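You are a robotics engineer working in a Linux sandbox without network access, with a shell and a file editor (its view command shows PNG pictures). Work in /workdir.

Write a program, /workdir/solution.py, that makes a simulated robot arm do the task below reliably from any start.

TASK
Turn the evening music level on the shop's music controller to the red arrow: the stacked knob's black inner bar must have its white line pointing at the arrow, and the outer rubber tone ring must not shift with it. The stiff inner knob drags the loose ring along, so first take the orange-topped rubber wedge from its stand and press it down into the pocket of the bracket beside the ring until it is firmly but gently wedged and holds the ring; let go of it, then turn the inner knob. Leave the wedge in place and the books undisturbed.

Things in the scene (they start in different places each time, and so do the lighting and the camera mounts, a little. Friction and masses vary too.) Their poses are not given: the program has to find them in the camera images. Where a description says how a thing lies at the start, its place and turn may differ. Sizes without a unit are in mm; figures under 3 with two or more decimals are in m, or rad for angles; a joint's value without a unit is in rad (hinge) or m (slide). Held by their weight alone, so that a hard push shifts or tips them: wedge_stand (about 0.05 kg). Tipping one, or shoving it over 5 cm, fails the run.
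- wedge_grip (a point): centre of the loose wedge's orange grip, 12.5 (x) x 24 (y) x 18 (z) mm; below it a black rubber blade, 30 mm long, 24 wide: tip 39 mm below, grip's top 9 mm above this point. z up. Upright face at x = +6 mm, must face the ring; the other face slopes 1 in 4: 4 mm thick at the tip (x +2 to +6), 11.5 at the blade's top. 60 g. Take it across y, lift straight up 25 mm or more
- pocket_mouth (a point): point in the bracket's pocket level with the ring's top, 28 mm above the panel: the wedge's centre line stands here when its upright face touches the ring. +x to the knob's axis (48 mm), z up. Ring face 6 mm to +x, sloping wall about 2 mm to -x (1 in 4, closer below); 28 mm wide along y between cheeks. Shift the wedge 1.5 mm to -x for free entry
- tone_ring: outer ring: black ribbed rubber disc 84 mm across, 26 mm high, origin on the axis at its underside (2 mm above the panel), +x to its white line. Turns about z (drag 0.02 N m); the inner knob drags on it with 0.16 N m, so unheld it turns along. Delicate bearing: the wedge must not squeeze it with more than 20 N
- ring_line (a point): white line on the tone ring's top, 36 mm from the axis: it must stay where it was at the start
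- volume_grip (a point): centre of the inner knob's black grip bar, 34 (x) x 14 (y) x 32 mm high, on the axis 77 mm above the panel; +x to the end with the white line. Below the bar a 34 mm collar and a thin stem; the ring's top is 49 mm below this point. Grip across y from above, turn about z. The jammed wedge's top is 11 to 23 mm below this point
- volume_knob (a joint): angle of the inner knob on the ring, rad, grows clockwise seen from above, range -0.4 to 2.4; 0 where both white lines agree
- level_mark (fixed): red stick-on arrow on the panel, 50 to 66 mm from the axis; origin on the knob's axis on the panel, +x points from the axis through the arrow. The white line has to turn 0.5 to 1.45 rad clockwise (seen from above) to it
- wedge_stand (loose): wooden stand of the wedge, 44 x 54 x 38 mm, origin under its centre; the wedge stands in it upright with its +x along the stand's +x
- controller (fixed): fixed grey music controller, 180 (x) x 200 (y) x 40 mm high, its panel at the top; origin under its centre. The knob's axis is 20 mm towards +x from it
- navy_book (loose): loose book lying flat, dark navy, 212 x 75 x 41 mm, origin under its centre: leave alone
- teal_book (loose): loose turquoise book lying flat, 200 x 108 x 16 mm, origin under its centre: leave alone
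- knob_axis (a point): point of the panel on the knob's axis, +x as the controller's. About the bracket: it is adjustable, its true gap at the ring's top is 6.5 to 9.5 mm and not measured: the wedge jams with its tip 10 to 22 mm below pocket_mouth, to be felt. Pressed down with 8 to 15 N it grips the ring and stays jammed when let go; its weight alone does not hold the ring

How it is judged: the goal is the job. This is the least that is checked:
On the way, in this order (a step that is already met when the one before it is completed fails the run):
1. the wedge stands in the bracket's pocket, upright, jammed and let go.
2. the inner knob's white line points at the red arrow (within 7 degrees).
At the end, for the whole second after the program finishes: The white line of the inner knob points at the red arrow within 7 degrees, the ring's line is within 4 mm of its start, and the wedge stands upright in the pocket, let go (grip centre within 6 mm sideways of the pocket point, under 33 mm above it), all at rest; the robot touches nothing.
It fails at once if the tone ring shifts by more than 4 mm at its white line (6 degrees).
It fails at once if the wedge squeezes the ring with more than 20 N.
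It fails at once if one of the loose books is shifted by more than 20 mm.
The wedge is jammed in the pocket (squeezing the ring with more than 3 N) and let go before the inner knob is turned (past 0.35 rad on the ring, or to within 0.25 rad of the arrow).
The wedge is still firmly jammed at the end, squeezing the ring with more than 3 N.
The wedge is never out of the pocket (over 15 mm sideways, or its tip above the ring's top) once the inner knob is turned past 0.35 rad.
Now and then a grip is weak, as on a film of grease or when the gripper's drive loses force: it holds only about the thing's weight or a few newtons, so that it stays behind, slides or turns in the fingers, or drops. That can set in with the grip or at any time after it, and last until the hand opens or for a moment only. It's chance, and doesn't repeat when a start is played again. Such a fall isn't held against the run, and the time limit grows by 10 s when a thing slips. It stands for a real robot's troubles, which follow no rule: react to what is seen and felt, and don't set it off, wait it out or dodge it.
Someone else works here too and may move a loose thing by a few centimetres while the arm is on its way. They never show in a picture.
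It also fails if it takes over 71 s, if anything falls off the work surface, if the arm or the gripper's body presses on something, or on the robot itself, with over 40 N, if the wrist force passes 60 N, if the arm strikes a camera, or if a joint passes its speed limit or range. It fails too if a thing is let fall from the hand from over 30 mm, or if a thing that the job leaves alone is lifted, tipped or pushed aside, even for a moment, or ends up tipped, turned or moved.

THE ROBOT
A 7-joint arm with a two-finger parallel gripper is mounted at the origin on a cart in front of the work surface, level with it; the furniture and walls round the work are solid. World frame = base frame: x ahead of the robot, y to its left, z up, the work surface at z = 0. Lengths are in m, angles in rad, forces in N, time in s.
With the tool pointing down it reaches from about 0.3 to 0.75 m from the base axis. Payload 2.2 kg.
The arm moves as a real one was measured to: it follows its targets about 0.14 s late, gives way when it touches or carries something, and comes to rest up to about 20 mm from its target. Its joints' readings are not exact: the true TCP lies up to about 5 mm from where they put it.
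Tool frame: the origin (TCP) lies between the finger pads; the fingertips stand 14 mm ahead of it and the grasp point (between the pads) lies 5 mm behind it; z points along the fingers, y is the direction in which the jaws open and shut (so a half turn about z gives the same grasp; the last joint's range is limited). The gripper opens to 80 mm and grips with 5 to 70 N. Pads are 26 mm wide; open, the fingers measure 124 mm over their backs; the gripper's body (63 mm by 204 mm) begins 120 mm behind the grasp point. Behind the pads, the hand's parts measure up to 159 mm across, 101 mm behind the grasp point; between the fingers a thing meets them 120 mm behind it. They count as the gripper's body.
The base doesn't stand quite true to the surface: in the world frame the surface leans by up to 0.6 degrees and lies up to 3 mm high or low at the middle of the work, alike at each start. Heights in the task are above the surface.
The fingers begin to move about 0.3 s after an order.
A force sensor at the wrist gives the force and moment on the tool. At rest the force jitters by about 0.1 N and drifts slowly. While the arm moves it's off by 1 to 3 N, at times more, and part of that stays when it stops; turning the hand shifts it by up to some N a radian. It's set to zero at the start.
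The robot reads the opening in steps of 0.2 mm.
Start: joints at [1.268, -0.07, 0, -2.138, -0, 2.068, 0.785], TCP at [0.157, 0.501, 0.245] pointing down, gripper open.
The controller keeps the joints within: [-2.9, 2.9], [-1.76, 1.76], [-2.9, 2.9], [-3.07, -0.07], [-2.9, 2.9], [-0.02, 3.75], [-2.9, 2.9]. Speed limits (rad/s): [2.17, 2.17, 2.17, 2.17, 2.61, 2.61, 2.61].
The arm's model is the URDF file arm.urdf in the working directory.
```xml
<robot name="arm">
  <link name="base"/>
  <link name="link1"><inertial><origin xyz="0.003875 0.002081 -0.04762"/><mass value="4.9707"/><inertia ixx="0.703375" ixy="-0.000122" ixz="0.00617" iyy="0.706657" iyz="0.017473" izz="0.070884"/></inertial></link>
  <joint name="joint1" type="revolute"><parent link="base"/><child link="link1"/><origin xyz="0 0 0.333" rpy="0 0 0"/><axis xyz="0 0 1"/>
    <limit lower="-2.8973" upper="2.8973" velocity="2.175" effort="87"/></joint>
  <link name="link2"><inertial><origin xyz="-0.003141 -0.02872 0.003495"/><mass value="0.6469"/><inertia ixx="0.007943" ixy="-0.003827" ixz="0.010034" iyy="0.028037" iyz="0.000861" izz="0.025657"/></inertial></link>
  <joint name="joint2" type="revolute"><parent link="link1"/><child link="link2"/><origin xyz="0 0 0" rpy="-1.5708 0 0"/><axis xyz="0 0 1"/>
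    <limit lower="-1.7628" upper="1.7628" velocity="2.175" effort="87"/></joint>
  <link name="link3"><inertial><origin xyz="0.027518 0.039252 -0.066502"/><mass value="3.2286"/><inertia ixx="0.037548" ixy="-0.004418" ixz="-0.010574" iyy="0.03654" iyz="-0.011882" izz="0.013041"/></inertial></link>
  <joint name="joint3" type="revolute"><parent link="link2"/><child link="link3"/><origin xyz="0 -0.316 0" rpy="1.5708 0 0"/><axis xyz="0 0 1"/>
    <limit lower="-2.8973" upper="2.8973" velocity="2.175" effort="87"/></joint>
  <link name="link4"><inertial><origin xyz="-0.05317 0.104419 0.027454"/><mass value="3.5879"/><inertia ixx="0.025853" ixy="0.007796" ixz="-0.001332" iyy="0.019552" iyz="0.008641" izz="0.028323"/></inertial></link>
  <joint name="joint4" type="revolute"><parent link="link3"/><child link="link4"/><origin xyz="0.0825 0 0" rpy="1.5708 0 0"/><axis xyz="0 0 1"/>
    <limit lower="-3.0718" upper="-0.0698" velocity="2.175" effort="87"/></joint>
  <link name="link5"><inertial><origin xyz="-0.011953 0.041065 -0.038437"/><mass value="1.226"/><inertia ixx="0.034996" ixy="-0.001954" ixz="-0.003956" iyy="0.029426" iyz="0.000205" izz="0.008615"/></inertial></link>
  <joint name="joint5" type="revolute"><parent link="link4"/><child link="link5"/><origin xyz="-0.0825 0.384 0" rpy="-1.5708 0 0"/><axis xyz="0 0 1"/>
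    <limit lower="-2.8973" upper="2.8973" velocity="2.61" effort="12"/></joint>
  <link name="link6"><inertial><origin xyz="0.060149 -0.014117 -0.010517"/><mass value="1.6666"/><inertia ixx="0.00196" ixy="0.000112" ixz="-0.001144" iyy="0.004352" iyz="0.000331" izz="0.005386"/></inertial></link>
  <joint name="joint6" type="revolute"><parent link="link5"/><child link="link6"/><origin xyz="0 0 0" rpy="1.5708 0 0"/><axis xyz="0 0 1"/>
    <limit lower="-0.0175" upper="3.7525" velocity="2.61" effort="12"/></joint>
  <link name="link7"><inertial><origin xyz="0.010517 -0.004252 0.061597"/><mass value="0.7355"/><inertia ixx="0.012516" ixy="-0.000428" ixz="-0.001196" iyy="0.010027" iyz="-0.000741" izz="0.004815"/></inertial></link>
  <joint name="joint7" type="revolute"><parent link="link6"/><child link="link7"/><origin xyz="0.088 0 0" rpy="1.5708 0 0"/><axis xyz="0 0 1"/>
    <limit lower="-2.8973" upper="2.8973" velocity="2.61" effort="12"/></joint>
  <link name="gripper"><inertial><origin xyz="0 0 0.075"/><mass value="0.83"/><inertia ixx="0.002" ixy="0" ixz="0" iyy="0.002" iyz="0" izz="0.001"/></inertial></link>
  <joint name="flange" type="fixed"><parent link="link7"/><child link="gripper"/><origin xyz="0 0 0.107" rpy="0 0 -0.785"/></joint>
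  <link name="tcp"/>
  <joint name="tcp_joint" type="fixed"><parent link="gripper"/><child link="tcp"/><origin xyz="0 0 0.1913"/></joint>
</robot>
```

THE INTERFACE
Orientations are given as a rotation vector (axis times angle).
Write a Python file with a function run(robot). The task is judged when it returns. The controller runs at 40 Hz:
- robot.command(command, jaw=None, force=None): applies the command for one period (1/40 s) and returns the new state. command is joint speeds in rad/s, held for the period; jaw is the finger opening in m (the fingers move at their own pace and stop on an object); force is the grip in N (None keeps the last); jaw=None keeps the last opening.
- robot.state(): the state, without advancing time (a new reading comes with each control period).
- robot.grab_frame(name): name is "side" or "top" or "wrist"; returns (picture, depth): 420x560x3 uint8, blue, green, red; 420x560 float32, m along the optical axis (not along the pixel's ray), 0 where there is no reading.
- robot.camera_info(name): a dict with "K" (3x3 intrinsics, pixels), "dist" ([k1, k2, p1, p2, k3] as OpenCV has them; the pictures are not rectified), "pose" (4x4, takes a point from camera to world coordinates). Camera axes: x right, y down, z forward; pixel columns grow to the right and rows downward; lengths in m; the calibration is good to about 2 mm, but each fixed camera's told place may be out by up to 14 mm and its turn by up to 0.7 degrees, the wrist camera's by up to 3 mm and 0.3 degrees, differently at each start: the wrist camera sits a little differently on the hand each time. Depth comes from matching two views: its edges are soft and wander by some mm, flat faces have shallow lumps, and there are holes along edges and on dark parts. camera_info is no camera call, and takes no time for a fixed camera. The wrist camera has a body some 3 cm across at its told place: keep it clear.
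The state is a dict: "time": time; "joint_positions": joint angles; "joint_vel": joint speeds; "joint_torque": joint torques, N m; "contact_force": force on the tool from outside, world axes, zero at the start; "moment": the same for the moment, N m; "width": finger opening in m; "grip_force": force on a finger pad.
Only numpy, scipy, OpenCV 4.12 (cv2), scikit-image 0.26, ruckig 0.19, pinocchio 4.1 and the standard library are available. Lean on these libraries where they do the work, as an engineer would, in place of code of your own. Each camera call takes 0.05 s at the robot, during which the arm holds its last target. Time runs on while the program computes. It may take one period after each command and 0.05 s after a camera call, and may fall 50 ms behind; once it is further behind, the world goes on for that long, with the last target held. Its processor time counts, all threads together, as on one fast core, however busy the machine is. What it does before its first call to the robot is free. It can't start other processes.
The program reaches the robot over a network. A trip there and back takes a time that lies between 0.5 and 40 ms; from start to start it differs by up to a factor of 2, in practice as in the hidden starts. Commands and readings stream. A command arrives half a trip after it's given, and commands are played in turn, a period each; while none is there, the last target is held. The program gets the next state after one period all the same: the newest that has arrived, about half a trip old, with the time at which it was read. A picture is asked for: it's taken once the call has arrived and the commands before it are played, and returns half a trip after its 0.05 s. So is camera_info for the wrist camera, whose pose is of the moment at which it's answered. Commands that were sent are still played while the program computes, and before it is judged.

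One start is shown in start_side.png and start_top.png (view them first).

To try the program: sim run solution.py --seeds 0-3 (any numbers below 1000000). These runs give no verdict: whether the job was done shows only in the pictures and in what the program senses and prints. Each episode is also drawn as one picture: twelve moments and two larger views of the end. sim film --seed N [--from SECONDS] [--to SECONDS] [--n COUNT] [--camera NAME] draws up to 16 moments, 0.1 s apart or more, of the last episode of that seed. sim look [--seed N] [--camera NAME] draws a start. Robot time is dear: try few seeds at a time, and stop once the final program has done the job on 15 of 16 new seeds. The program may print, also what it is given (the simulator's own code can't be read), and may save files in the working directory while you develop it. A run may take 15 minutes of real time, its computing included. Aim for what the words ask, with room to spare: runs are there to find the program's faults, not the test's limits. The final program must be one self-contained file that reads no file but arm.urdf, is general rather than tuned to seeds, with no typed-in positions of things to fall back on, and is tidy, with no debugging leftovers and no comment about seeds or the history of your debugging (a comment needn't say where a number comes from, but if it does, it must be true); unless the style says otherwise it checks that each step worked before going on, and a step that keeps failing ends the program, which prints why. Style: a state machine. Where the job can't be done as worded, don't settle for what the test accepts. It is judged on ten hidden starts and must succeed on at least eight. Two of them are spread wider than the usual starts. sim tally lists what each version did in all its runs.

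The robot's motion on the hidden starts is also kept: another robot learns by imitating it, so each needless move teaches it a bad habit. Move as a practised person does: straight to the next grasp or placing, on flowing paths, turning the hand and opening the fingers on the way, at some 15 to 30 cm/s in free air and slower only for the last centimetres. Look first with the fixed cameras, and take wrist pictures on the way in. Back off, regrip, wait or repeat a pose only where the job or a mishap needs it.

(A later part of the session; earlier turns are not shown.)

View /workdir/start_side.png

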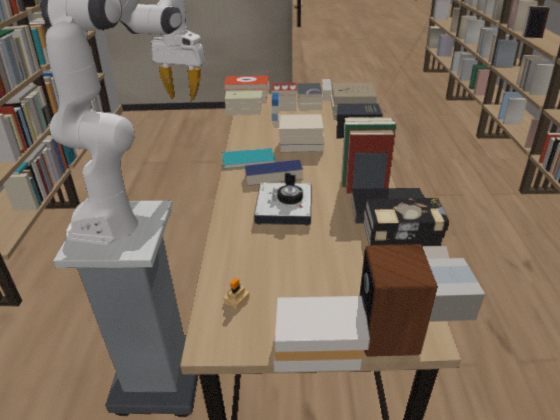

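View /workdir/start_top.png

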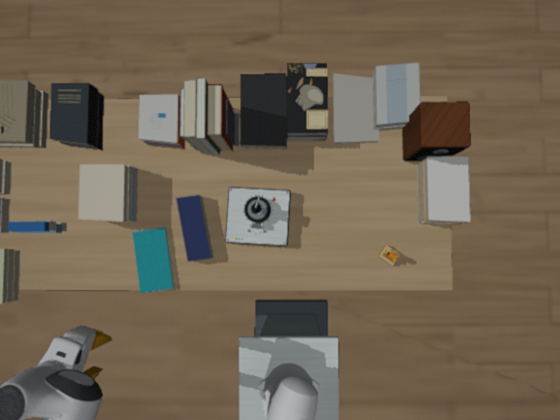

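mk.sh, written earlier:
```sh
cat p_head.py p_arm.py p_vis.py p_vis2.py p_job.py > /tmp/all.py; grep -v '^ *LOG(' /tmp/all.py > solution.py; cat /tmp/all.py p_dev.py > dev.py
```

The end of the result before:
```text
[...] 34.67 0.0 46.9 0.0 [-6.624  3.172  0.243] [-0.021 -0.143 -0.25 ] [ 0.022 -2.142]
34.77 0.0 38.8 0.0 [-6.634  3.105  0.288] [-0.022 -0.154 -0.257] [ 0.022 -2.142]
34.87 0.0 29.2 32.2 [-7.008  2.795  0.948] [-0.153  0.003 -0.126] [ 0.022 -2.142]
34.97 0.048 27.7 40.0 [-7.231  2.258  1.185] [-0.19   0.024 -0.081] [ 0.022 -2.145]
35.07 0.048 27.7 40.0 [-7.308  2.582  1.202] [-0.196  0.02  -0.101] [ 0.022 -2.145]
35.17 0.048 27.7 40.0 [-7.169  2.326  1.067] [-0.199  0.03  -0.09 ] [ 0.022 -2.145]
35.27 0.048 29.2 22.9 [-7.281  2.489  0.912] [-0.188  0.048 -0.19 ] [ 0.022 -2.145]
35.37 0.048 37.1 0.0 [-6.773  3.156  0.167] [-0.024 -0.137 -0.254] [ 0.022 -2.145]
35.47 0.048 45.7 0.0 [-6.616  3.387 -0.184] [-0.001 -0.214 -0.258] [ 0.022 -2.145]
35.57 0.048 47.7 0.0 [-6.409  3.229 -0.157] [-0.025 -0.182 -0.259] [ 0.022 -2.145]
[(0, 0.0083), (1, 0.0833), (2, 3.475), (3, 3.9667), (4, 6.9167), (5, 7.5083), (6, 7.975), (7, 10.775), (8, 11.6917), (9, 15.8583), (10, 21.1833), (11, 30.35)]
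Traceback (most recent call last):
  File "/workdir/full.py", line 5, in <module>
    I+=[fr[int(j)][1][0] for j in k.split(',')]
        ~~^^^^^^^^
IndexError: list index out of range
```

```bash
cd /workdir; python3 - <<'E'
import pickle,numpy as np
np.set_printoptions(precision=2,suppress=True,linewidth=200)
seen=set()
for i in range(0,48):
    try:R=pickle.load(open(f'd/r{i}.pkl','rb'))
    except: continue
    f=[l[2] for l in R['log'] if l[1]=='found']; a=[l[2] for l in R['log'] if l[1]=='axis' and l[2] is not None]
    if not f or None in f[0]: continue
    p,ar,b,r=f[0]; k=round(ar,1),round(a[0][0],2)
    if k in seen: continue
    seen.add(k)
    q1=np.arctan2(a[0][1],a[0][0]); print(i,a[0][:2],np.array([q1,p,b-p,r-p,b-ar]),'end',round(q1-ar+.785,2))
E
ls *.py | tr '\n' ' '; cat t9.py | head -20
```

```bash
cd /workdir; python3 full.py 47:10,11,9 2>&1 | tail -3; cat full.py
```

```text
8 [ 0.64 -0.02] [-0.03 -0.22  6.17  6.18  7.48] end 2.28
9 [ 0.6  -0.01] [-0.01  0.23 -0.15  0.05  0.93] end 1.62
10 [ 0.63 -0.06] [-0.09 -0.2   6.11  6.3   7.21] end 2.0
11 [ 0.66 -0.09] [-0.14  0.05  6.15  0.02  7.24] end 1.68
12 [ 0.57 -0.  ] [-0.   -0.2   6.13  6.3   7.37] end 2.22
13 [0.65 0.02] [ 0.03 -0.1   6.06  6.3   7.26] end 2.12
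14 [ 0.55 -0.06] [-0.11 -0.05  6.15  0.12  7.12] end 1.69
18 [0.52 0.08] [ 0.16 -0.12 -0.06  0.06  1.13] end 2.26
22 [ 0.6  -0.07] [-0.12 -0.23 -0.11 -0.04  0.99] end 1.98
23 [ 0.53 -0.04] [-0.08  0.15  0.03  0.08  1.22] end 1.74
24 [ 0.5  -0.04] [-0.09 -0.15 -0.    0.09  1.08] end 1.93
29 [0.62 0.05] [ 0.08 -0.11 -0.03  0.1   0.94] end 1.94
32 [0.54 0.  ] [ 0.01 -0.06 -0.16  0.1   0.9 ] end 1.91
33 [ 0.66 -0.09] [-0.14 -0.07 -0.09  0.08  0.93] end 1.74
35 [ 0.53 -0.01] [-0.01 -0.22 -0.26 -0.01  0.7 ] end 1.96
41 [0.52 0.07] [ 0.13  0.19 -0.23 -0.04  1.05] end 2.0
43 [0.6  0.05] [0.08 0.02 0.03 0.05 1.22] end 2.03
45 [0.62 0.06] [ 0.1   0.09 -0.08  0.    1.2 ] end 2.07
47 [0.51 0.01] [ 0.02 -0.18 -0.01  0.1   1.15] end 2.15
a.py b.py c.py cap.py dev.py drop.py exp.py fit.py full.py g.py idn.py mkx.py osim.py p_arm.py p_arm_old.py p_dev.py p_head.py p_job.py p_vis.py p_vis2.py pr.py probe.py rp.py show.py solution.py sp.py summ.py t1.py t10.py t11.py t12.py t13.py t2.py t3.py t4.py t5.py t6.py t7.py t8.py t9.py v.py x_job.py exec(open('t2.py').read().rsplit('if __name__',1)[0])
import glob
I=[]
for f in sorted(glob.glob('d/cap*.pkl')):
    o=pickle.load(open(f,'rb'));v=V(*o['top']);h=work_heights(v)
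    try:
        w=spot_wedge(v,h);c=spot_controller(v,h)
    except StepFailed as e: print(f,e);continue
    k=np.unravel_index(np.nanargmin(np.linalg.norm(v.on_level(v.rays,.075)[...,:2]-w[0][:2],axis=2)),h.shape)
    I.append(cv2.resize(v.picture[k[0]-20:k[0]+20,k[1]-20:k[1]+20],(160,160),interpolation=0))
    print(f[5:-4],w[0]*1e3,dg(w[1]),c[0][:2]*1e3,dg(c[1]),cv2.cvtColor(v.picture,cv2.COLOR_BGR2HSV)[k],mount_error(V(*o['wrist'],np.linalg.inv(fk(o['state']['joint_positions']))@o['wrist'][2]['pose']))[:2]*1e3)
while len(I)%8: I.append(I[0]*0)
cv2.imwrite('pics/a.png',np.vstack([np.hstack(I[i:i+8]) for i in range(0,len(I),8)]))
```

```text
    I+=[fr[int(j)][1][0] for j in k.split(',')]
        ~~^^^^^^^^
IndexError: list index out of range
import pickle,sys,cv2,numpy as np
I=[]
for a in sys.argv[1:]:
    i,k=a.split(':');fr=[f for f in pickle.load(open(f'd/r{i}.pkl','rb'))['frames'] if f[0]=='wrist']
    I+=[fr[int(j)][1][0] for j in k.split(',')]
while len(I)%3: I.append(I[0]*0)
cv2.imwrite('pics/a.png',np.vstack([np.hstack(I[i:i+3]) for i in range(0,len(I),3)]))
```

```bash
cd /workdir; python3 - <<'E'
import pickle,numpy as np
for i in range(17,48):
    R=pickle.load(open(f'd/r{i}.pkl','rb')); st=None;o=[]
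    for l in R['log']:
        if l[1]=='STEP': st=l[2]
        if l[1]=='axis' and l[2] is None: o.append(st)
    if o: print(i,o)
from rp import *
rep('p_job.py',
("""        view = self.look()
        self.refresh_axis(view)
        ring_yaw = find_ring_yaw(view, self.axis)
        dragged""","""        view = self.look()
        ring_yaw = find_ring_yaw(view, self.axis) if self.refresh_axis(view) else None
        dragged"""),
("""        view = self.look()
        self.refresh_axis(view)
        bar_yaw = find_bar_yaw(view, self.axis)
        if bar_yaw is None:
            return self.withdraw""","""        view = self.look()
        bar_yaw = find_bar_yaw(view, self.axis) if self.refresh_axis(view) else None
        if bar_yaw is None:
            return self.withdraw"""),
("""        self.rise_to(self.axis[2] + BAR_HOLD)
        arm.move(hand_pose(np.r_[self.grip.centre[:2], arm.goal[2]], self.pocket_yaw, -self.slope), overlap=0.2)""",
"""        self.rise_to(HAND_CLEARANCE if abs(arm.goal[3] - self.pocket_yaw) > 0.6 else self.axis[2] + BAR_HOLD)
        arm.move(hand_pose(np.r_[self.grip.centre[:2], arm.goal[2]], self.pocket_yaw, -self.slope), overlap=0.2)"""),
("""        print(f"Done: the line is {np.degrees(miss):.1f} degrees off the arrow, the ring has shifted {np.degrees(ring_shift):.1f}.")
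""","""        print(f"Done: the line is {np.degrees(miss):.1f} degrees off the arrow,",
              f"the ring has shifted by {np.degrees(ring_shift):.1f} degrees.")
"""))
E
sh mk.sh;  f(){ grep -v -e drawn -e printed -e '^[0-9] run'; }; sed 's/if end > arm.model.upperPositionLimit\[6\] - 0.06:/if end > 1.5:/' dev.py > exp.py; sim run exp.py --seeds 24 | f; python3 show.py 48 | grep -v ' press ' | cut -c1-200 | tail -14
```

```text
47 ['try_ring']
seed 24: ran (21.2 s)
  peaks (forces smoothed over 0.04 s; joint_speed as a share of its limit): {'wrist_N': 14.93, 'joint_speed': 0.46}
    Stopped: the tone ring has shifted by -60.9 degrees.
    rec 48
8.45 touch 0.015858663840445292 [-0.7689  0.2398  3.052 ]
8.45 STEP press_wedge
11.12 axis [ 0.6637 -0.0494  0.0412]
11.12 seated [ 0.1607  1.4447 22.3328] 0.017173671670316387 0.016667224049568184 13.748131015372516 0.00024586671391705126
11.12 STEP grasp_bar
15.79 STEP try_ring
16.34 axis None
16.34 trial 0.0 0
16.34 STEP turn_knob
18.28 turned [-2.0064 -4.7944  1.1746] [-0.5558  0.2364  0.1531]
18.28 axis [ 0.6633 -0.05    0.0415]
18.28 bar 0.009085952572822187 -3.135678606162615
18.28 STEP withdraw
19.52 axis [ 0.6633 -0.0504  0.0412]
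```

```bash
cd /workdir; python3 show.py 48 | grep -v ' press ' | cut -c1-200 | head -16; python3 full.py 48:3,5,6,7,8; python3 - <<'E'
import pickle,numpy as np
np.set_printoptions(precision=3,suppress=True,linewidth=200)
R=pickle.load(open('d/r48.pkl','rb'))
for s,c,j in R['states'][::4]:
    t=s['time']
    if 15<t<18.6: print(round(t,2),j,round(s['width']*1e3,1),round(s['grip_force'],1),s['contact_force'],s['moment'],s['joint_positions'][[0,6]])
E
```

View /workdir/pics/a.png

```text
0.00 STEP survey
0.00 STEP reach_wedge
2.33 grip Grip(centre=array([0.6028, 0.2841, 0.0626]), yaw=np.float64(-0.2938489945036924), misfit=np.float64(0.0002011259516986427))
2.33 STEP grasp_wedge
2.88 grip Grip(centre=array([0.6023, 0.2836, 0.0629]), yaw=np.float64(-0.294280031317836), misfit=np.float64(0.00018053276482182993))
4.07 STEP carry_wedge
6.02 axis [ 0.6643 -0.0488  0.0415]
6.02 found [np.float64(0.013251120372854471), np.float64(-1.1176215499840358), np.float64(-0.10356732953710512), np.float64(-0.09209502397955838)]
6.02 heldfit [-0.7754 -4.5318 -0.0473] [-0.0643  0.0609 -0.0145  0.0043]
6.02 STEP aim_wedge
6.93 axis [ 0.6638 -0.0494  0.0416]
6.93 heldfit [-0.7841 -4.5339 -0.0452] [-0.0645  0.0616 -0.0151  0.0043]
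6.93 aim [-0.5608 -0.589   0.1117  0.     -2.0673] -0.0006147138807449572
7.28 STEP lower_wedge
8.45 touch 0.015858663840445292 [-0.7689  0.2398  3.052 ]
8.45 STEP press_wedge
15.09 0.0 48.0 0.0 [ 2.798 -1.884 -0.591] [-0.018 -0.175 -0.049] [-0.075 -2.325]
15.19 0.0 48.0 0.0 [ 2.342 -2.371 -1.088] [-0.021 -0.157 -0.048] [-0.075 -2.325]
15.29 0.0 48.0 0.0 [ 1.862 -2.335 -0.121] [-0.014 -0.153 -0.049] [-0.075 -2.325]
15.39 0.0 45.2 0.0 [ 1.913 -2.392  0.062] [-0.012 -0.15  -0.046] [-0.075 -2.326]
15.49 0.0 36.3 0.0 [ 2.074 -2.169 -0.038] [-0.018 -0.149 -0.056] [-0.075 -2.326]
15.59 0.0 26.5 0.0 [ 2.084 -2.109  0.06 ] [-0.017 -0.15  -0.057] [-0.075 -2.326]
15.69 0.0 16.5 0.0 [ 1.968 -2.11   0.125] [-0.022 -0.149 -0.052] [-0.075 -2.326]
15.79 0.0 11.9 39.9 [ 1.587 -3.636  0.697] [-0.435 -0.028 -0.201] [-0.075 -2.326]
15.89 0.0 11.9 39.9 [ 1.59  -3.553  0.717] [-0.218 -0.047 -0.196] [-0.075 -2.326]
15.99 0.0 11.9 39.9 [ 1.832 -3.362  0.535] [-0.307 -0.062 -0.133] [-0.075 -2.323]
16.09 0.0 11.9 40.0 [ 1.418 -4.053  0.599] [-0.42  -0.092  0.101] [-0.075 -2.31 ]
16.19 0.0 11.9 40.0 [ 2.075 -4.107 -0.054] [-0.411 -0.117  0.108] [-0.075 -2.294]
16.29 0.0 11.9 40.0 [ 1.837 -3.896  0.079] [-0.435 -0.109  0.099] [-0.075 -2.282]
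16.46 0.0 11.9 40.0 [ 1.478 -3.832  0.345] [-0.434 -0.103  0.111] [-0.075 -2.28 ]
16.56 0.0 11.9 40.0 [ 1.615 -3.822  0.3  ] [-0.423 -0.109  0.118] [-0.075 -2.279]
16.66 0.0 11.9 40.0 [ 1.228 -3.893  0.219] [-0.425 -0.114  0.131] [-0.075 -2.267]
16.76 0.0 11.9 40.0 [ 1.208 -4.047  0.483] [-0.445 -0.106  0.138] [-0.075 -2.234]
16.86 0.0 11.9 40.0 [ 1.844 -4.157  0.629] [-0.464 -0.102  0.143] [-0.075 -2.18 ]
16.96 0.0 11.9 40.0 [ 0.937 -4.507  0.59 ] [-0.509 -0.083  0.138] [-0.075 -2.112]
17.06 0.0 11.9 40.0 [ 1.141 -4.736  0.034] [-0.545 -0.051  0.131] [-0.075 -2.04 ]
17.16 0.0 11.9 40.0 [ 0.546 -3.672  0.536] [-0.57  -0.036  0.141] [-0.075 -1.969]
17.26 0.0 11.9 40.0 [ 0.865 -4.113  0.583] [-0.565 -0.008  0.146] [-0.075 -1.898]
17.36 0.0 11.9 40.0 [ 0.564 -3.759  0.276] [-0.564  0.026  0.149] [-0.075 -1.827]
17.46 0.0 11.9 40.0 [ 0.476 -4.155  0.752] [-0.565  0.044  0.151] [-0.075 -1.756]
17.56 0.0 11.9 40.0 [ 0.538 -3.502  0.914] [-0.556  0.072  0.16 ] [-0.075 -1.685]
17.66 0.0 11.9 40.0 [-0.121 -3.297  0.47 ] [-0.551  0.104  0.156] [-0.075 -1.614]
17.76 0.0 11.9 40.0 [-0.191 -3.723  0.501] [-0.553  0.128  0.16 ] [-0.075 -1.543]
17.86 0.0 11.9 40.0 [ 0.011 -3.235  1.048] [-0.542  0.17   0.159] [-0.075 -1.472]
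17.96 0.0 11.9 40.0 [-0.132 -3.51   0.758] [-0.55   0.203  0.154] [-0.075 -1.405]
18.06 0.0 11.9 40.0 [-0.975 -3.298  1.378] [-0.562  0.208  0.147] [-0.075 -1.354]
18.16 0.0 11.9 40.0 [-0.599 -3.157  1.098] [-0.564  0.24   0.156] [-0.075 -1.325]
18.26 0.0 11.9 40.0 [-0.494 -3.291  1.076] [-0.55   0.235  0.156] [-0.075 -1.315]
18.42 0.036000000000000004 11.9 40.0 [-0.582 -3.212  0.992] [-0.546  0.237  0.16 ] [-0.075 -1.314]
18.52 0.036000000000000004 11.9 40.0 [-0.57  -3.079  0.903] [-0.546  0.24   0.163] [-0.075 -1.314]
```

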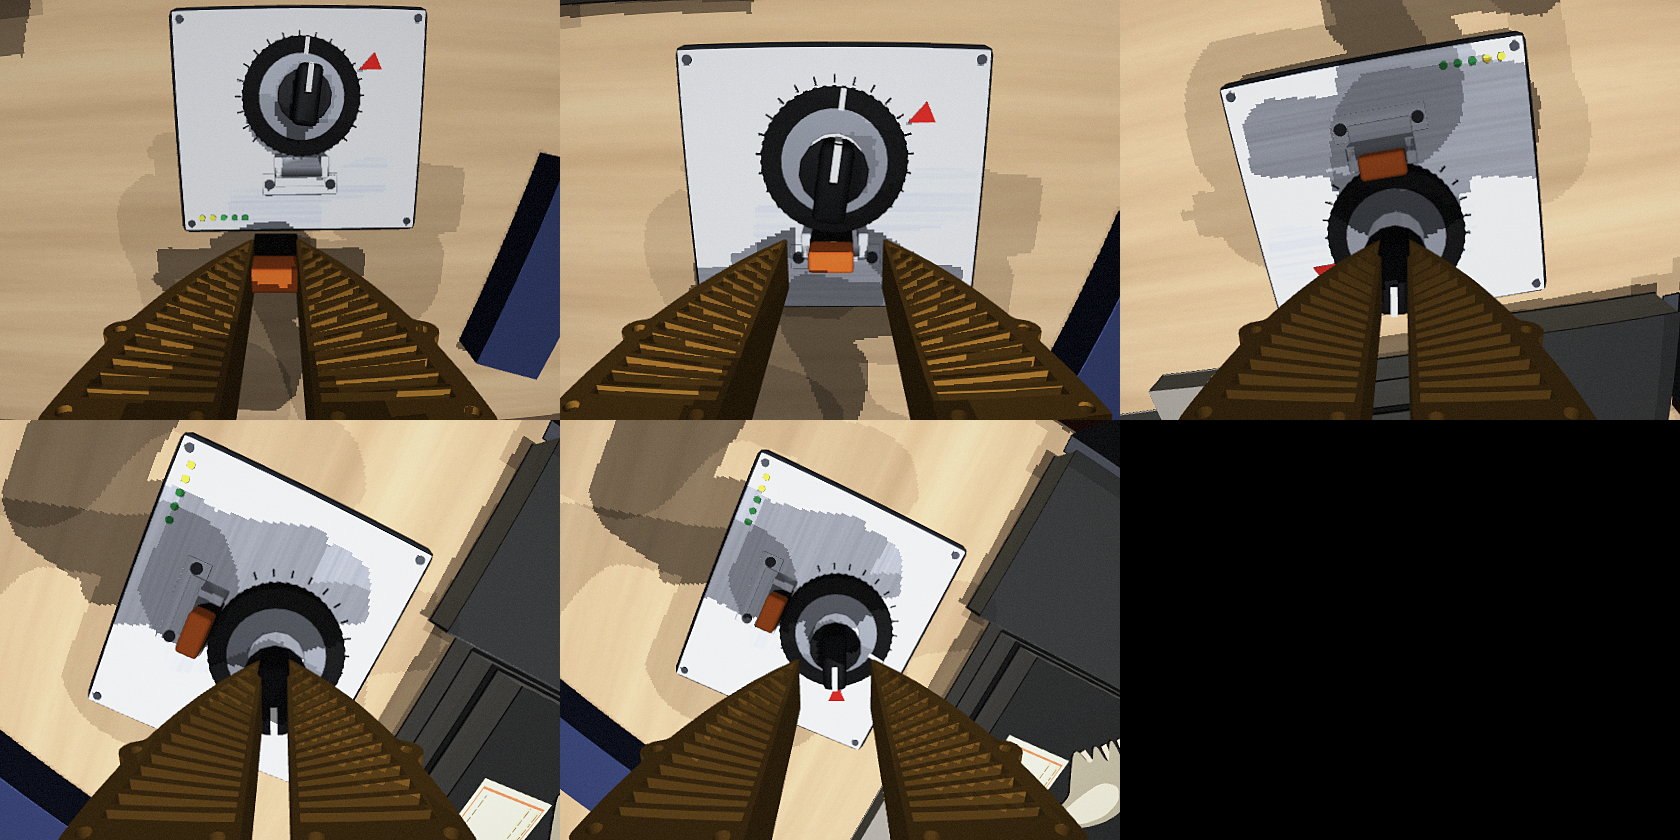

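```bash
cd /workdir; python3 - <<'E'
from rp import *
rep('p_job.py',
("""    def wedge_gone(self, view=None):""",'''    def ring_turn(self, view, start):
        """How far the ring's line is from a bearing; None if hidden, as from a hand that holds the bar back to front."""
        facing = abs(wrap(self.arm.goal[3] - self.bar_yaw)) < np.pi / 2
        yaw = find_ring_yaw(view, self.axis) if facing else None
        return None if yaw is None else wrap(yaw - start)

    def wedge_gone(self, view=None):'''),
("""        ring_yaw = find_ring_yaw(view, self.axis) if self.refresh_axis(view) else None
        dragged = 0.0 if ring_yaw is None else wrap(ring_yaw - self.ring_yaw)
""","""        dragged = self.ring_turn(view, self.ring_yaw) if self.refresh_axis(view) else None
"""),
("if dragged / angle > 0.4:","if dragged is not None and dragged / angle > 0.4:"),
("""        bar_yaw, ring_yaw = find_bar_yaw(view, self.axis), find_ring_yaw(view, self.axis)
""","""        bar_yaw = find_bar_yaw(view, self.axis)
"""),
("""        ring_shift = 0.0 if ring_yaw is None else wrap(ring_yaw - self.first_ring_yaw)
        if abs(ring_shift) > RING_TOLERANCE:
            raise StepFailed(f"the tone ring has shifted by {np.degrees(ring_shift):.1f} degrees")
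""","""        shift = self.ring_turn(view, self.first_ring_yaw)
        ring = "the ring's line is hidden" if shift is None else f"the ring has shifted by {np.degrees(shift):.1f} degrees"
        if shift is not None and abs(shift) > RING_TOLERANCE:
            raise StepFailed(ring)
"""),
("""        print(f"Done: the line is {np.degrees(miss):.1f} degrees off the arrow,",
              f"the ring has shifted by {np.degrees(ring_shift):.1f} degrees.")
""","""        print(f"Done: the white line is {np.degrees(miss):.1f} degrees off the arrow; {ring}.")
"""))
E
sh mk.sh; f(){ grep -v -e drawn -e printed -e '^[0-9] run'; }; sim run solution.py --seeds 200-203 | f
```

```text
seed 200: ran (17.53 s, 0.11 s of it while the program computed)
  peaks (forces smoothed over 0.04 s; joint_speed as a share of its limit): {'wrist_N': 14.71, 'joint_speed': 0.27}
    Done: the white line is 1.0 degrees off the arrow; the ring has shifted by -0.9 degrees.
seed 201: ran (17.11 s, 0.06 s of it while the program computed)
  peaks (forces smoothed over 0.04 s; joint_speed as a share of its limit): {'wrist_N': 14.52, 'joint_speed': 0.31}
    Done: the white line is 0.5 degrees off the arrow; the ring has shifted by -0.8 degrees.
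seed 202: ran (18.86 s, 0.05 s of it while the program computed)
  peaks (forces smoothed over 0.04 s; joint_speed as a share of its limit): {'wrist_N': 14.42, 'joint_speed': 0.35}
    Done: the white line is 0.9 degrees off the arrow; the ring has shifted by -0.1 degrees.
seed 203: ran (17.62 s, 0.05 s of it while the program computed)
  peaks (forces smoothed over 0.04 s; joint_speed as a share of its limit): {'wrist_N': 14.91, 'joint_speed': 0.37}
    Done: the white line is 0.1 degrees off the arrow; the ring has shifted by 0.2 degrees.
```

```bash
cd /workdir; f(){ grep -v -e drawn -e printed -e '^[0-9] run'; }; sim run solution.py --seeds 204-207 | f; sim run solution.py --seeds 208-211 | f
```

```text
seed 204: ran (19.16 s)
  peaks (forces smoothed over 0.04 s; joint_speed as a share of its limit): {'wrist_N': 14.89, 'joint_speed': 0.41}
    Done: the white line is 0.7 degrees off the arrow; the ring has shifted by 0.1 degrees.
seed 205: ran (17.01 s, 0.1 s of it while the program computed)
  peaks (forces smoothed over 0.04 s; joint_speed as a share of its limit): {'wrist_N': 14.53, 'joint_speed': 0.27}
    Done: the white line is 1.0 degrees off the arrow; the ring has shifted by -0.1 degrees.
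seed 206: ran (18.01 s)
  peaks (forces smoothed over 0.04 s; joint_speed as a share of its limit): {'wrist_N': 14.55, 'joint_speed': 0.33}
    Done: the white line is 0.3 degrees off the arrow; the ring has shifted by -0.5 degrees.
seed 207: ran (16.83 s)
  peaks (forces smoothed over 0.04 s; joint_speed as a share of its limit): {'wrist_N': 15.25, 'joint_speed': 0.27}
    Done: the white line is 1.3 degrees off the arrow; the ring has shifted by -0.9 degrees.
seed 208: ran (22.6 s, 0.05 s of it while the program computed)
  peaks (forces smoothed over 0.04 s; joint_speed as a share of its limit): {'wrist_N': 14.3, 'joint_speed': 0.43}
    Trying again: the wedge wasn't pressed home.
    Done: the white line is -1.3 degrees off the arrow; the ring has shifted by 1.0 degrees.
seed 209: ran (18.82 s)
  peaks (forces smoothed over 0.04 s; joint_speed as a share of its limit): {'wrist_N': 15.55, 'joint_speed': 0.41}
    Done: the white line is 0.3 degrees off the arrow; the ring has shifted by -0.9 degrees.
seed 210: ran (18.51 s)
  peaks (forces smoothed over 0.04 s; joint_speed as a share of its limit): {'wrist_N': 15.94, 'joint_speed': 0.42}
    Done: the white line is 0.3 degrees off the arrow; the ring has shifted by -0.6 degrees.
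seed 211: ran (18.56 s)
  peaks (forces smoothed over 0.04 s; joint_speed as a share of its limit): {'wrist_N': 14.35, 'joint_speed': 0.5}
    Done: the white line is 0.6 degrees off the arrow; the ring has shifted by -0.7 degrees.
```

```bash
cd /workdir; f(){ grep -v -e printed -e '^[0-9] run'; }; sim run solution.py --seeds 212-215 | f; sim tally | tail -30; ls -t pics | head -20
```

```text
seed 212: ran (18.11 s)
  peaks (forces smoothed over 0.04 s; joint_speed as a share of its limit): {'wrist_N': 15.71, 'joint_speed': 0.41}
    Done: the white line is 0.1 degrees off the arrow; the ring has shifted by -1.3 degrees.
seed 213: ran (16.98 s)
  peaks (forces smoothed over 0.04 s; joint_speed as a share of its limit): {'wrist_N': 14.51, 'joint_speed': 0.34}
    Done: the white line is 0.2 degrees off the arrow; the ring has shifted by -1.0 degrees.
seed 214: ran (18.66 s)
  peaks (forces smoothed over 0.04 s; joint_speed as a share of its limit): {'wrist_N': 15.73, 'joint_speed': 0.36}
    Done: the white line is 1.1 degrees off the arrow; the ring has shifted by -2.2 degrees.
seed 215: ran (18.82 s, 0.05 s of it while the program computed)
  peaks (forces smoothed over 0.04 s; joint_speed as a share of its limit): {'wrist_N': 15.59, 'joint_speed': 0.4}
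    Done: the white line is 0.8 degrees off the arrow; the ring has shifted by -0.7 degrees.
seed 212 drawn, picture: /workdir/pics/film_99_212.png
seed 213 drawn, picture: /workdir/pics/film_99_213.png
seed 214 drawn, picture: /workdir/pics/film_99_214.png
seed 215 drawn, picture: /workdir/pics/film_99_215.png
versions 1-21: 64 runs
version 22, exp.py: 2 runs, on seeds 9,14; peak wrist force 5 N, highest fall 108 mm, largest shift of a thing to be left alone 1 mm
version 23, dev.py: 4 runs, on seeds 15-18; peak wrist force 15 N, highest fall 0 mm, largest shift of a thing to be left alone 0 mm
version 24, exp.py: 3 runs, on seeds 9,14,19; peak wrist force 5 N, highest fall 108 mm, largest shift of a thing to be left alone 34 mm
version 25, exp.py: 2 runs, on seeds 14,19; peak wrist force 2 N, highest fall 108 mm, largest shift of a thing to be left alone 32 mm
version 26, exp.py: 2 runs, on seeds 14,19; peak wrist force 14 N, highest fall 108 mm, largest shift of a thing to be left alone 32 mm
version 27, exp.py: 1 runs, on seeds 20; peak wrist force 15 N, highest fall 0 mm, largest shift of a thing to be left alone 0 mm
version 28, exp.py: 1 runs, on seeds 21; peak wrist force 15 N, highest fall 0 mm, largest shift of a thing to be left alone 0 mm
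version 29, exp.py: 1 runs, on seeds 22; peak wrist force 14 N, highest fall 0 mm, largest shift of a thing to be left alone 1 mm
version 30, exp.py: 1 runs, on seeds 8; peak wrist force 16 N, highest fall 0 mm, largest shift of a thing to be left alone 1 mm
version 31, exp.py: 1 runs, on seeds 23; peak wrist force 23 N, highest fall 0 mm, largest shift of a thing to be left alone 0 mm
version 32, exp.py: 1 runs, on seeds 24; peak wrist force 15 N, highest fall 0 mm, largest shift of a thing to be left alone 0 mm
version 33, solution.py as it stands: 16 runs, on seeds 200-215; peak wrist force 16 N, highest fall 0 mm, largest shift of a thing to be left alone 0 mm
film_99_215.png
film_99_214.png
film_99_213.png
film_99_212.png
film_95_211.png
film_95_210.png
film_95_209.png
film_95_208.png
film_91_207.png
film_91_206.png
film_91_205.png
film_91_204.png
film_87_203.png
film_87_202.png
film_87_201.png
film_87_200.png
a.png
film_83_24.png
film_82_23.png
film_81_8.png
```

View /workdir/pics/film_95_208.png

View /workdir/pics/film_99_214.png

```bash
cd /workdir; grep -n -i -e 'LOG' -e seed -e 'open(' -e pickle solution.py; grep -n '#' solution.py | cut -c1-150; sim tally | head -30
```

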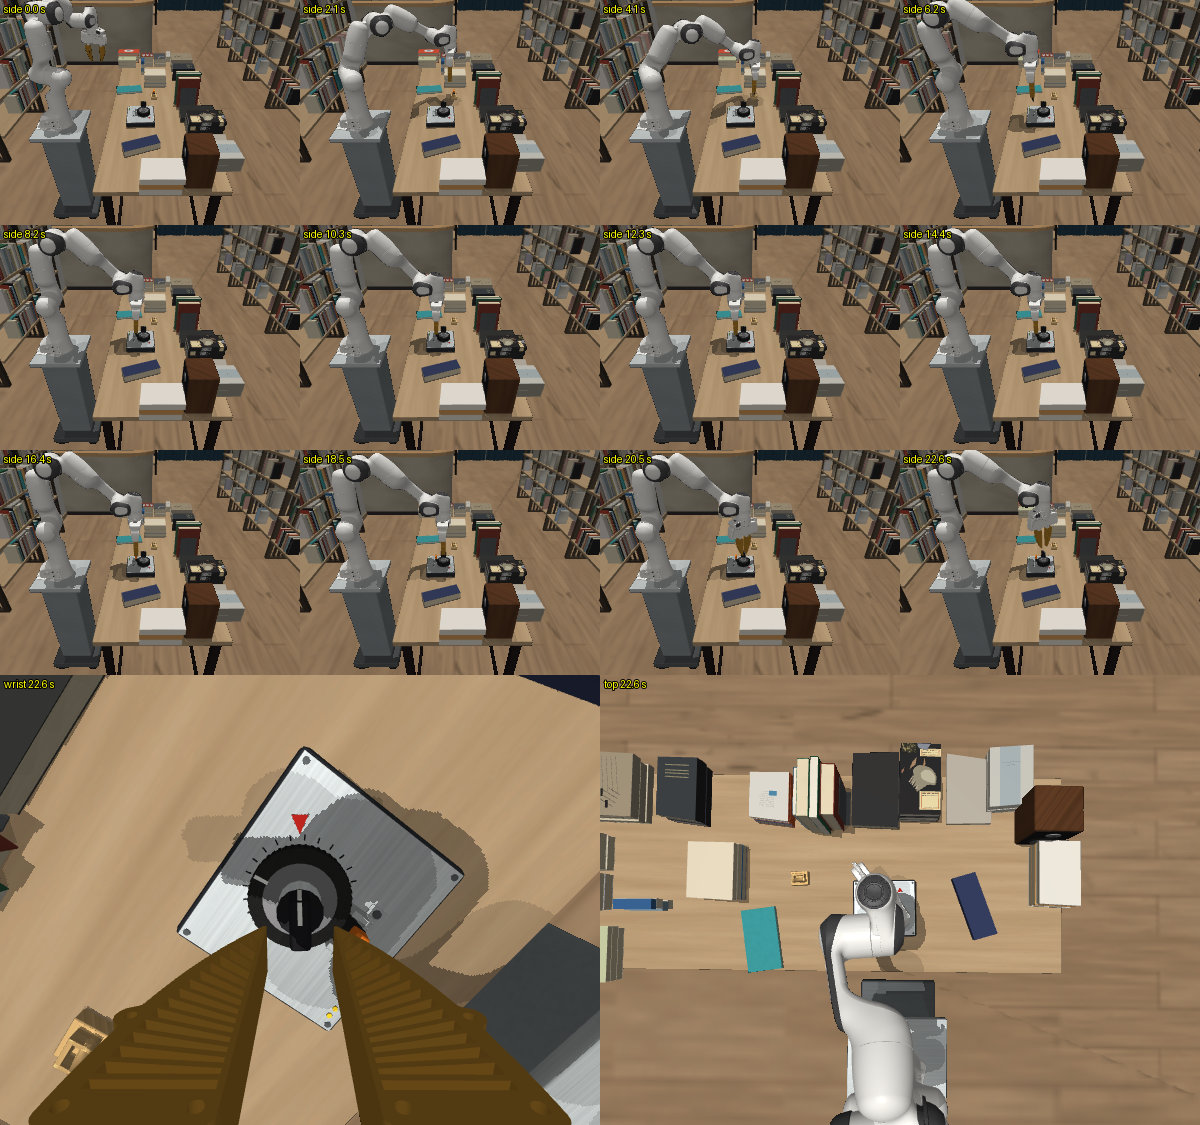

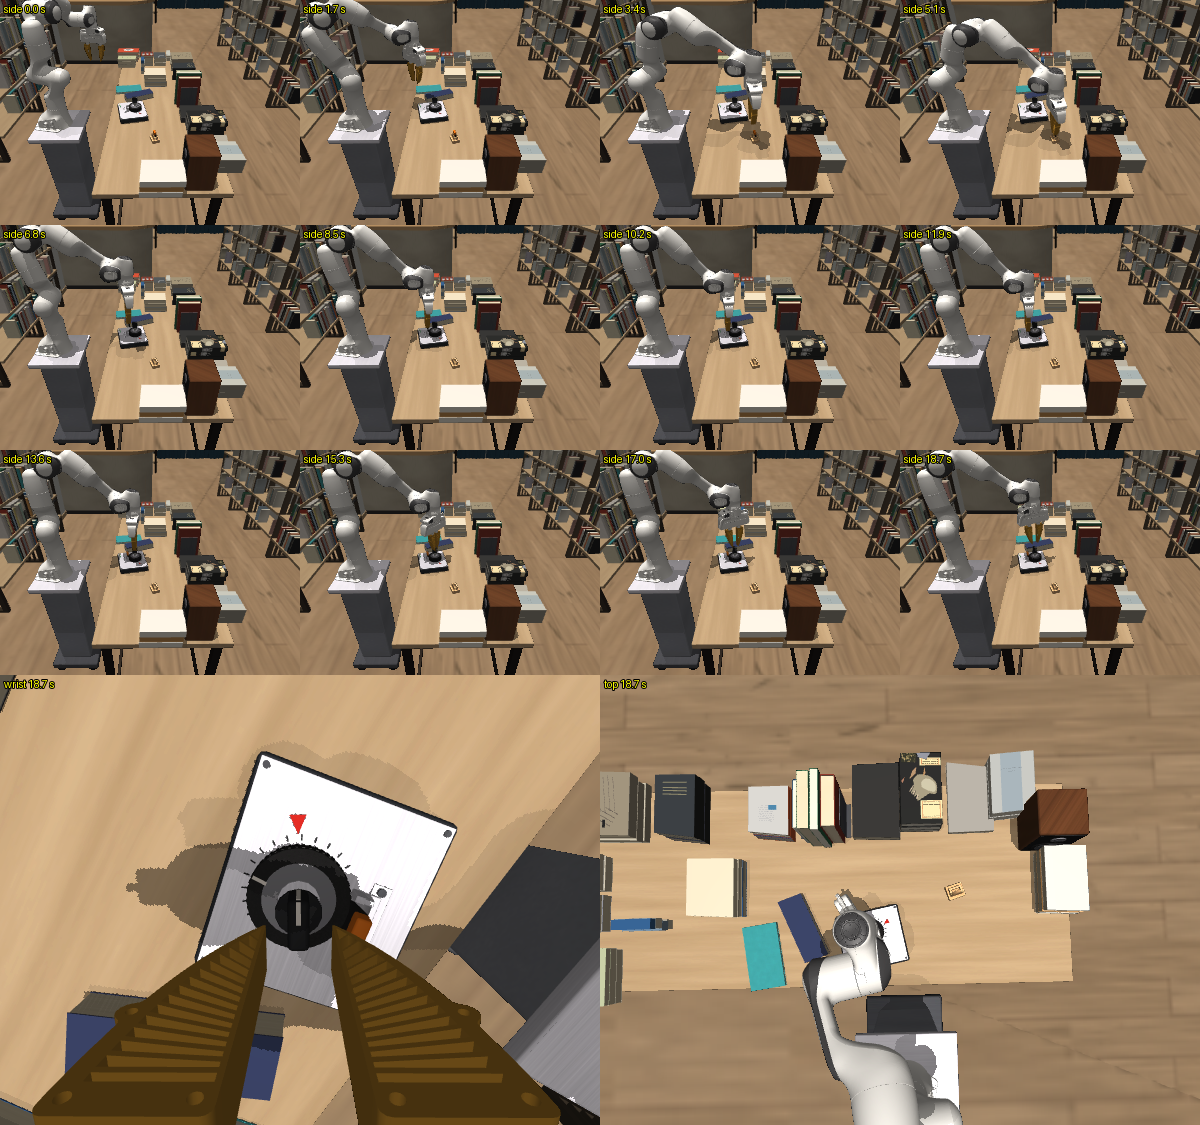

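```text
148:            error = np.r_[pose[:3] - tcp[:3, 3], pin.log3(rotation @ tcp[:3, :3].T), -POSTURE @ q]
482:        fall = np.maximum(-np.diff(np.log(view.sample(view.grey, grid) + 10), axis=1), 0) ** 3 + 1e-12
515:    score = np.nan_to_num(np.log(middle / np.maximum(left, right))).mean(1)
539:    mask = cv2.morphologyEx(view.orange(), cv2.MORPH_OPEN, np.ones((3, 3), np.uint8))
669:    for blob in blobs(cv2.morphologyEx(mask, cv2.MORPH_CLOSE, np.ones((7, 7), np.uint8)), 200):
40:# ---------------------------------------------------------------- the arm
42:# The arm's own controller is a soft spring and damper, in joint space and at the flange.
49:JOINT_CRUISE = np.array([1.1] * 4 + [1.5] * 3)  # strokes slow down where a joint would go faster
53:READING_LAG = 3  # periods between a command and the reading that shows it
244:# ---------------------------------------------------------------- seeing
247:RING_TOP = 28 * MM  # above the panel
249:BAR_TOP = 93 * MM  # above the panel
252:STAND_GRIP_HEIGHT = 60 * MM  # grip centre of a wedge in its stand, above the surface
257:BLADE_EDGE = np.array([6.0, 0.0, -39.0]) * MM  # lower edge of the wedge's upright face
523:    weight = np.clip(shade - black - 12, 0, 25) + 1e-6  # capped, so that white counts the same in light and shadow
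677:# ---------------------------------------------------------------- the job
681:RING_LEAN = 1.0  # towards the ring, so that the bracket's wall doesn't take the load alone
682:WORKING_FORCE = 8.0  # to and fro along the pocket, to work the wedge home
684:WEDGE_HOLD = 4.5 * MM  # TCP above the grip's centre: the fingertips stay clear of the bracket
685:BAR_HOLD = 84 * MM  # TCP above the panel: the fingertips stay above the collar and the wedge
686:CLEAR_OF_WEDGE = 35 * MM  # TCP above the grip's centre with the fingertips over its top
687:HAND_CLEARANCE = 0.16  # TCP height at which the empty hand passes over the knob
688:CARRY_HEIGHT = 0.187  # and at which the carried wedge does
692:WIND_UP = 0.015  # the bar trails the turning hand by this angle
695:LEAN_BACK = -0.15  # the hand's pitch that keeps the camera off tall things behind the wedge
731:    # ---- senses
771:    # ---- moves
806:    # ---- steps
1101:        # The later tries feel round for the slot.
versions 1-21: 64 runs
version 22, exp.py: 2 runs, on seeds 9,14; peak wrist force 5 N, highest fall 108 mm, largest shift of a thing to be left alone 1 mm
version 23, dev.py: 4 runs, on seeds 15-18; peak wrist force 15 N, highest fall 0 mm, largest shift of a thing to be left alone 0 mm
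version 24, exp.py: 3 runs, on seeds 9,14,19; peak wrist force 5 N, highest fall 108 mm, largest shift of a thing to be left alone 34 mm
version 25, exp.py: 2 runs, on seeds 14,19; peak wrist force 2 N, highest fall 108 mm, largest shift of a thing to be left alone 32 mm
version 26, exp.py: 2 runs, on seeds 14,19; peak wrist force 14 N, highest fall 108 mm, largest shift of a thing to be left alone 32 mm
version 27, exp.py: 1 runs, on seeds 20; peak wrist force 15 N, highest fall 0 mm, largest shift of a thing to be left alone 0 mm
version 28, exp.py: 1 runs, on seeds 21; peak wrist force 15 N, highest fall 0 mm, largest shift of a thing to be left alone 0 mm
version 29, exp.py: 1 runs, on seeds 22; peak wrist force 14 N, highest fall 0 mm, largest shift of a thing to be left alone 1 mm
version 30, exp.py: 1 runs, on seeds 8; peak wrist force 16 N, highest fall 0 mm, largest shift of a thing to be left alone 1 mm
version 31, exp.py: 1 runs, on seeds 23; peak wrist force 23 N, highest fall 0 mm, largest shift of a thing to be left alone 0 mm
version 32, exp.py: 1 runs, on seeds 24; peak wrist force 15 N, highest fall 0 mm, largest shift of a thing to be left alone 0 mm
version 33, solution.py as it stands: 16 runs, on seeds 200-215; peak wrist force 16 N, highest fall 0 mm, largest shift of a thing to be left alone 0 mm
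```

```bash
cd /workdir; python3 - <<'E'
import cv2,glob,numpy as np
I=[]
for s in range(200,216):
    im=cv2.imread(glob.glob(f'pics/film_*_{s}.png')[0])[800:990,205:395]
    im=(255*(im/255.)**0.6).astype(np.uint8); im=cv2.resize(im,None,fx=2,fy=2,interpolation=cv2.INTER_CUBIC)
    cv2.putText(im,str(s),(5,20),0,.7,(255,0,0),2); I.append(im)
cv2.imwrite('pics/a.png',np.vstack([np.hstack(I[i:i+4]) for i in range(0,16,4)]))
E
```

View /workdir/pics/a.png

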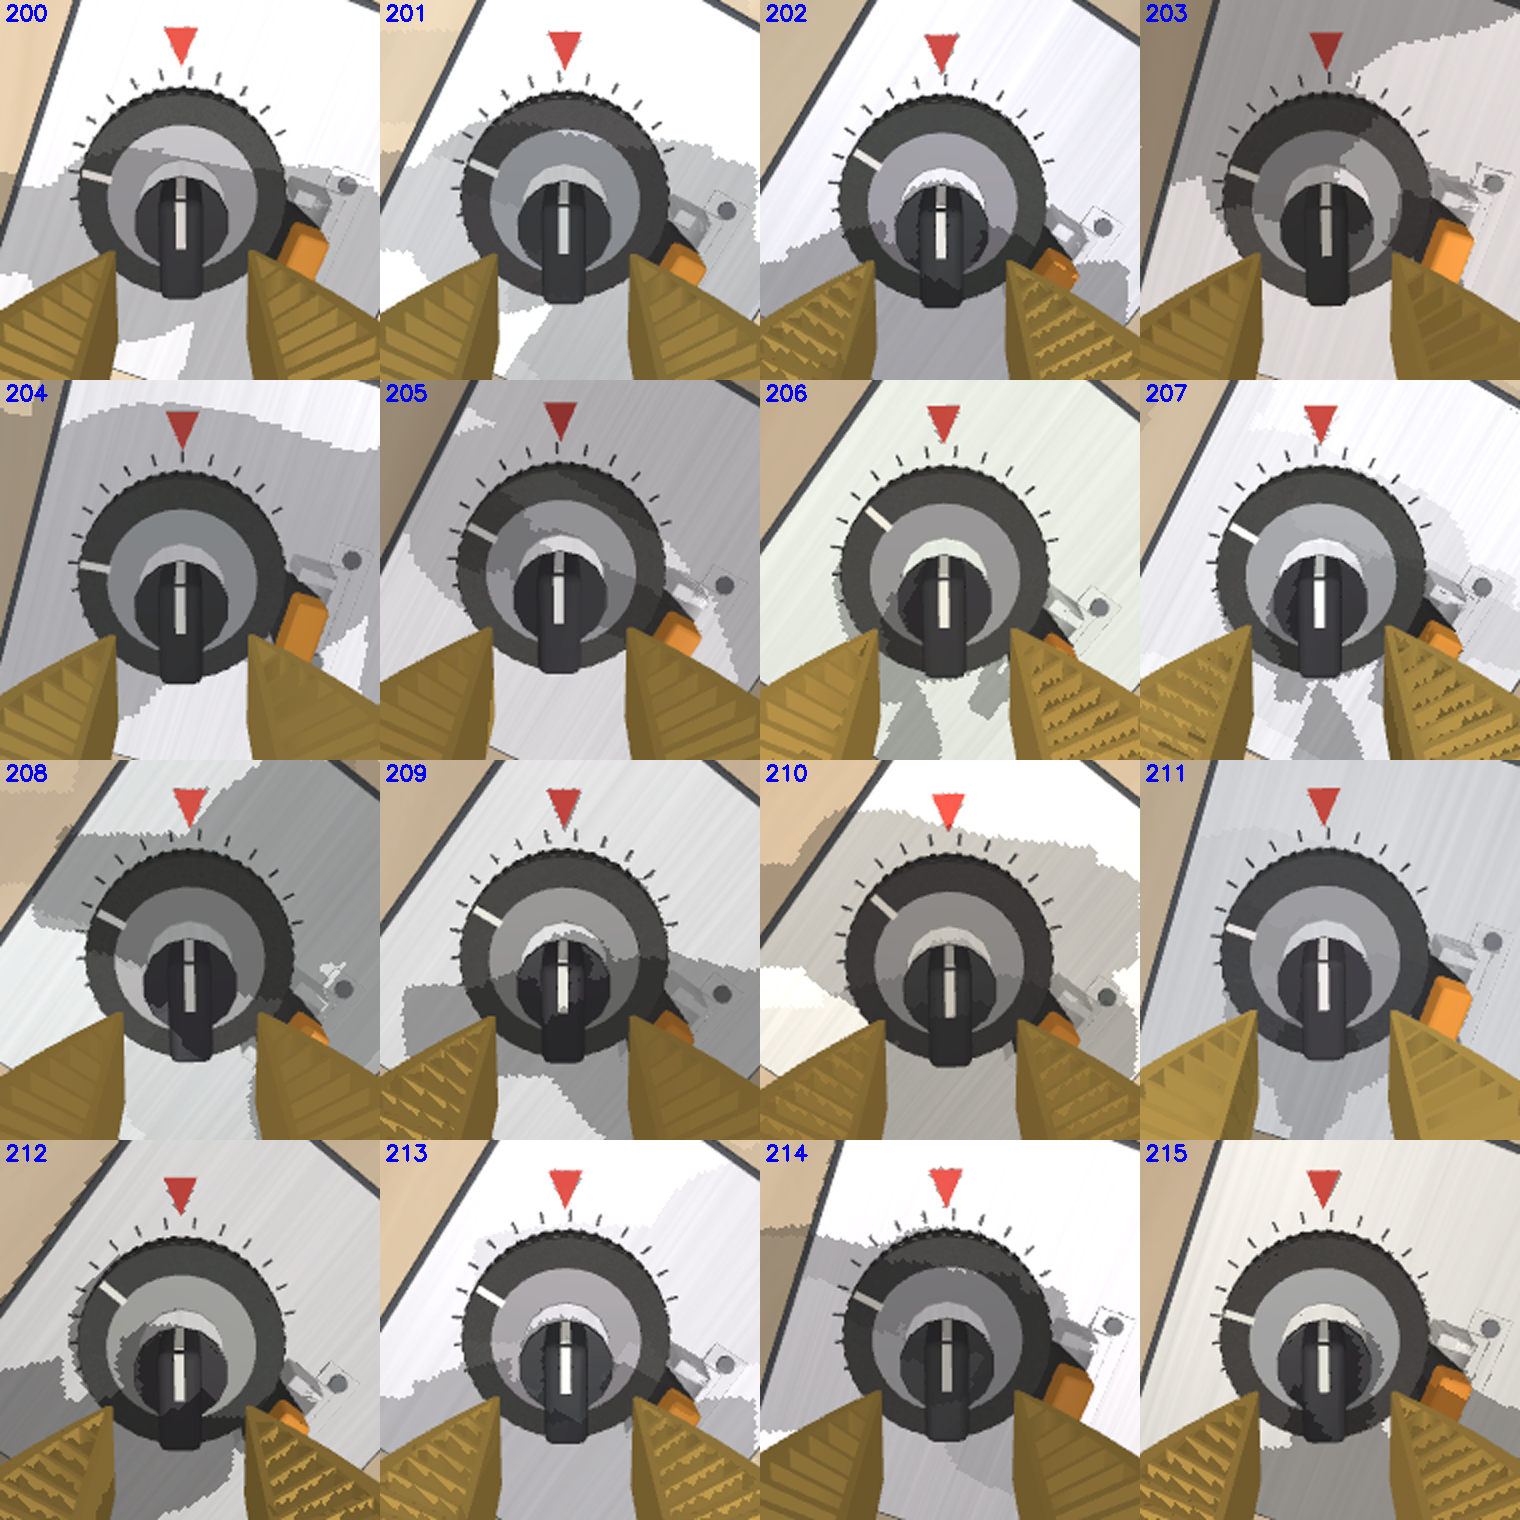

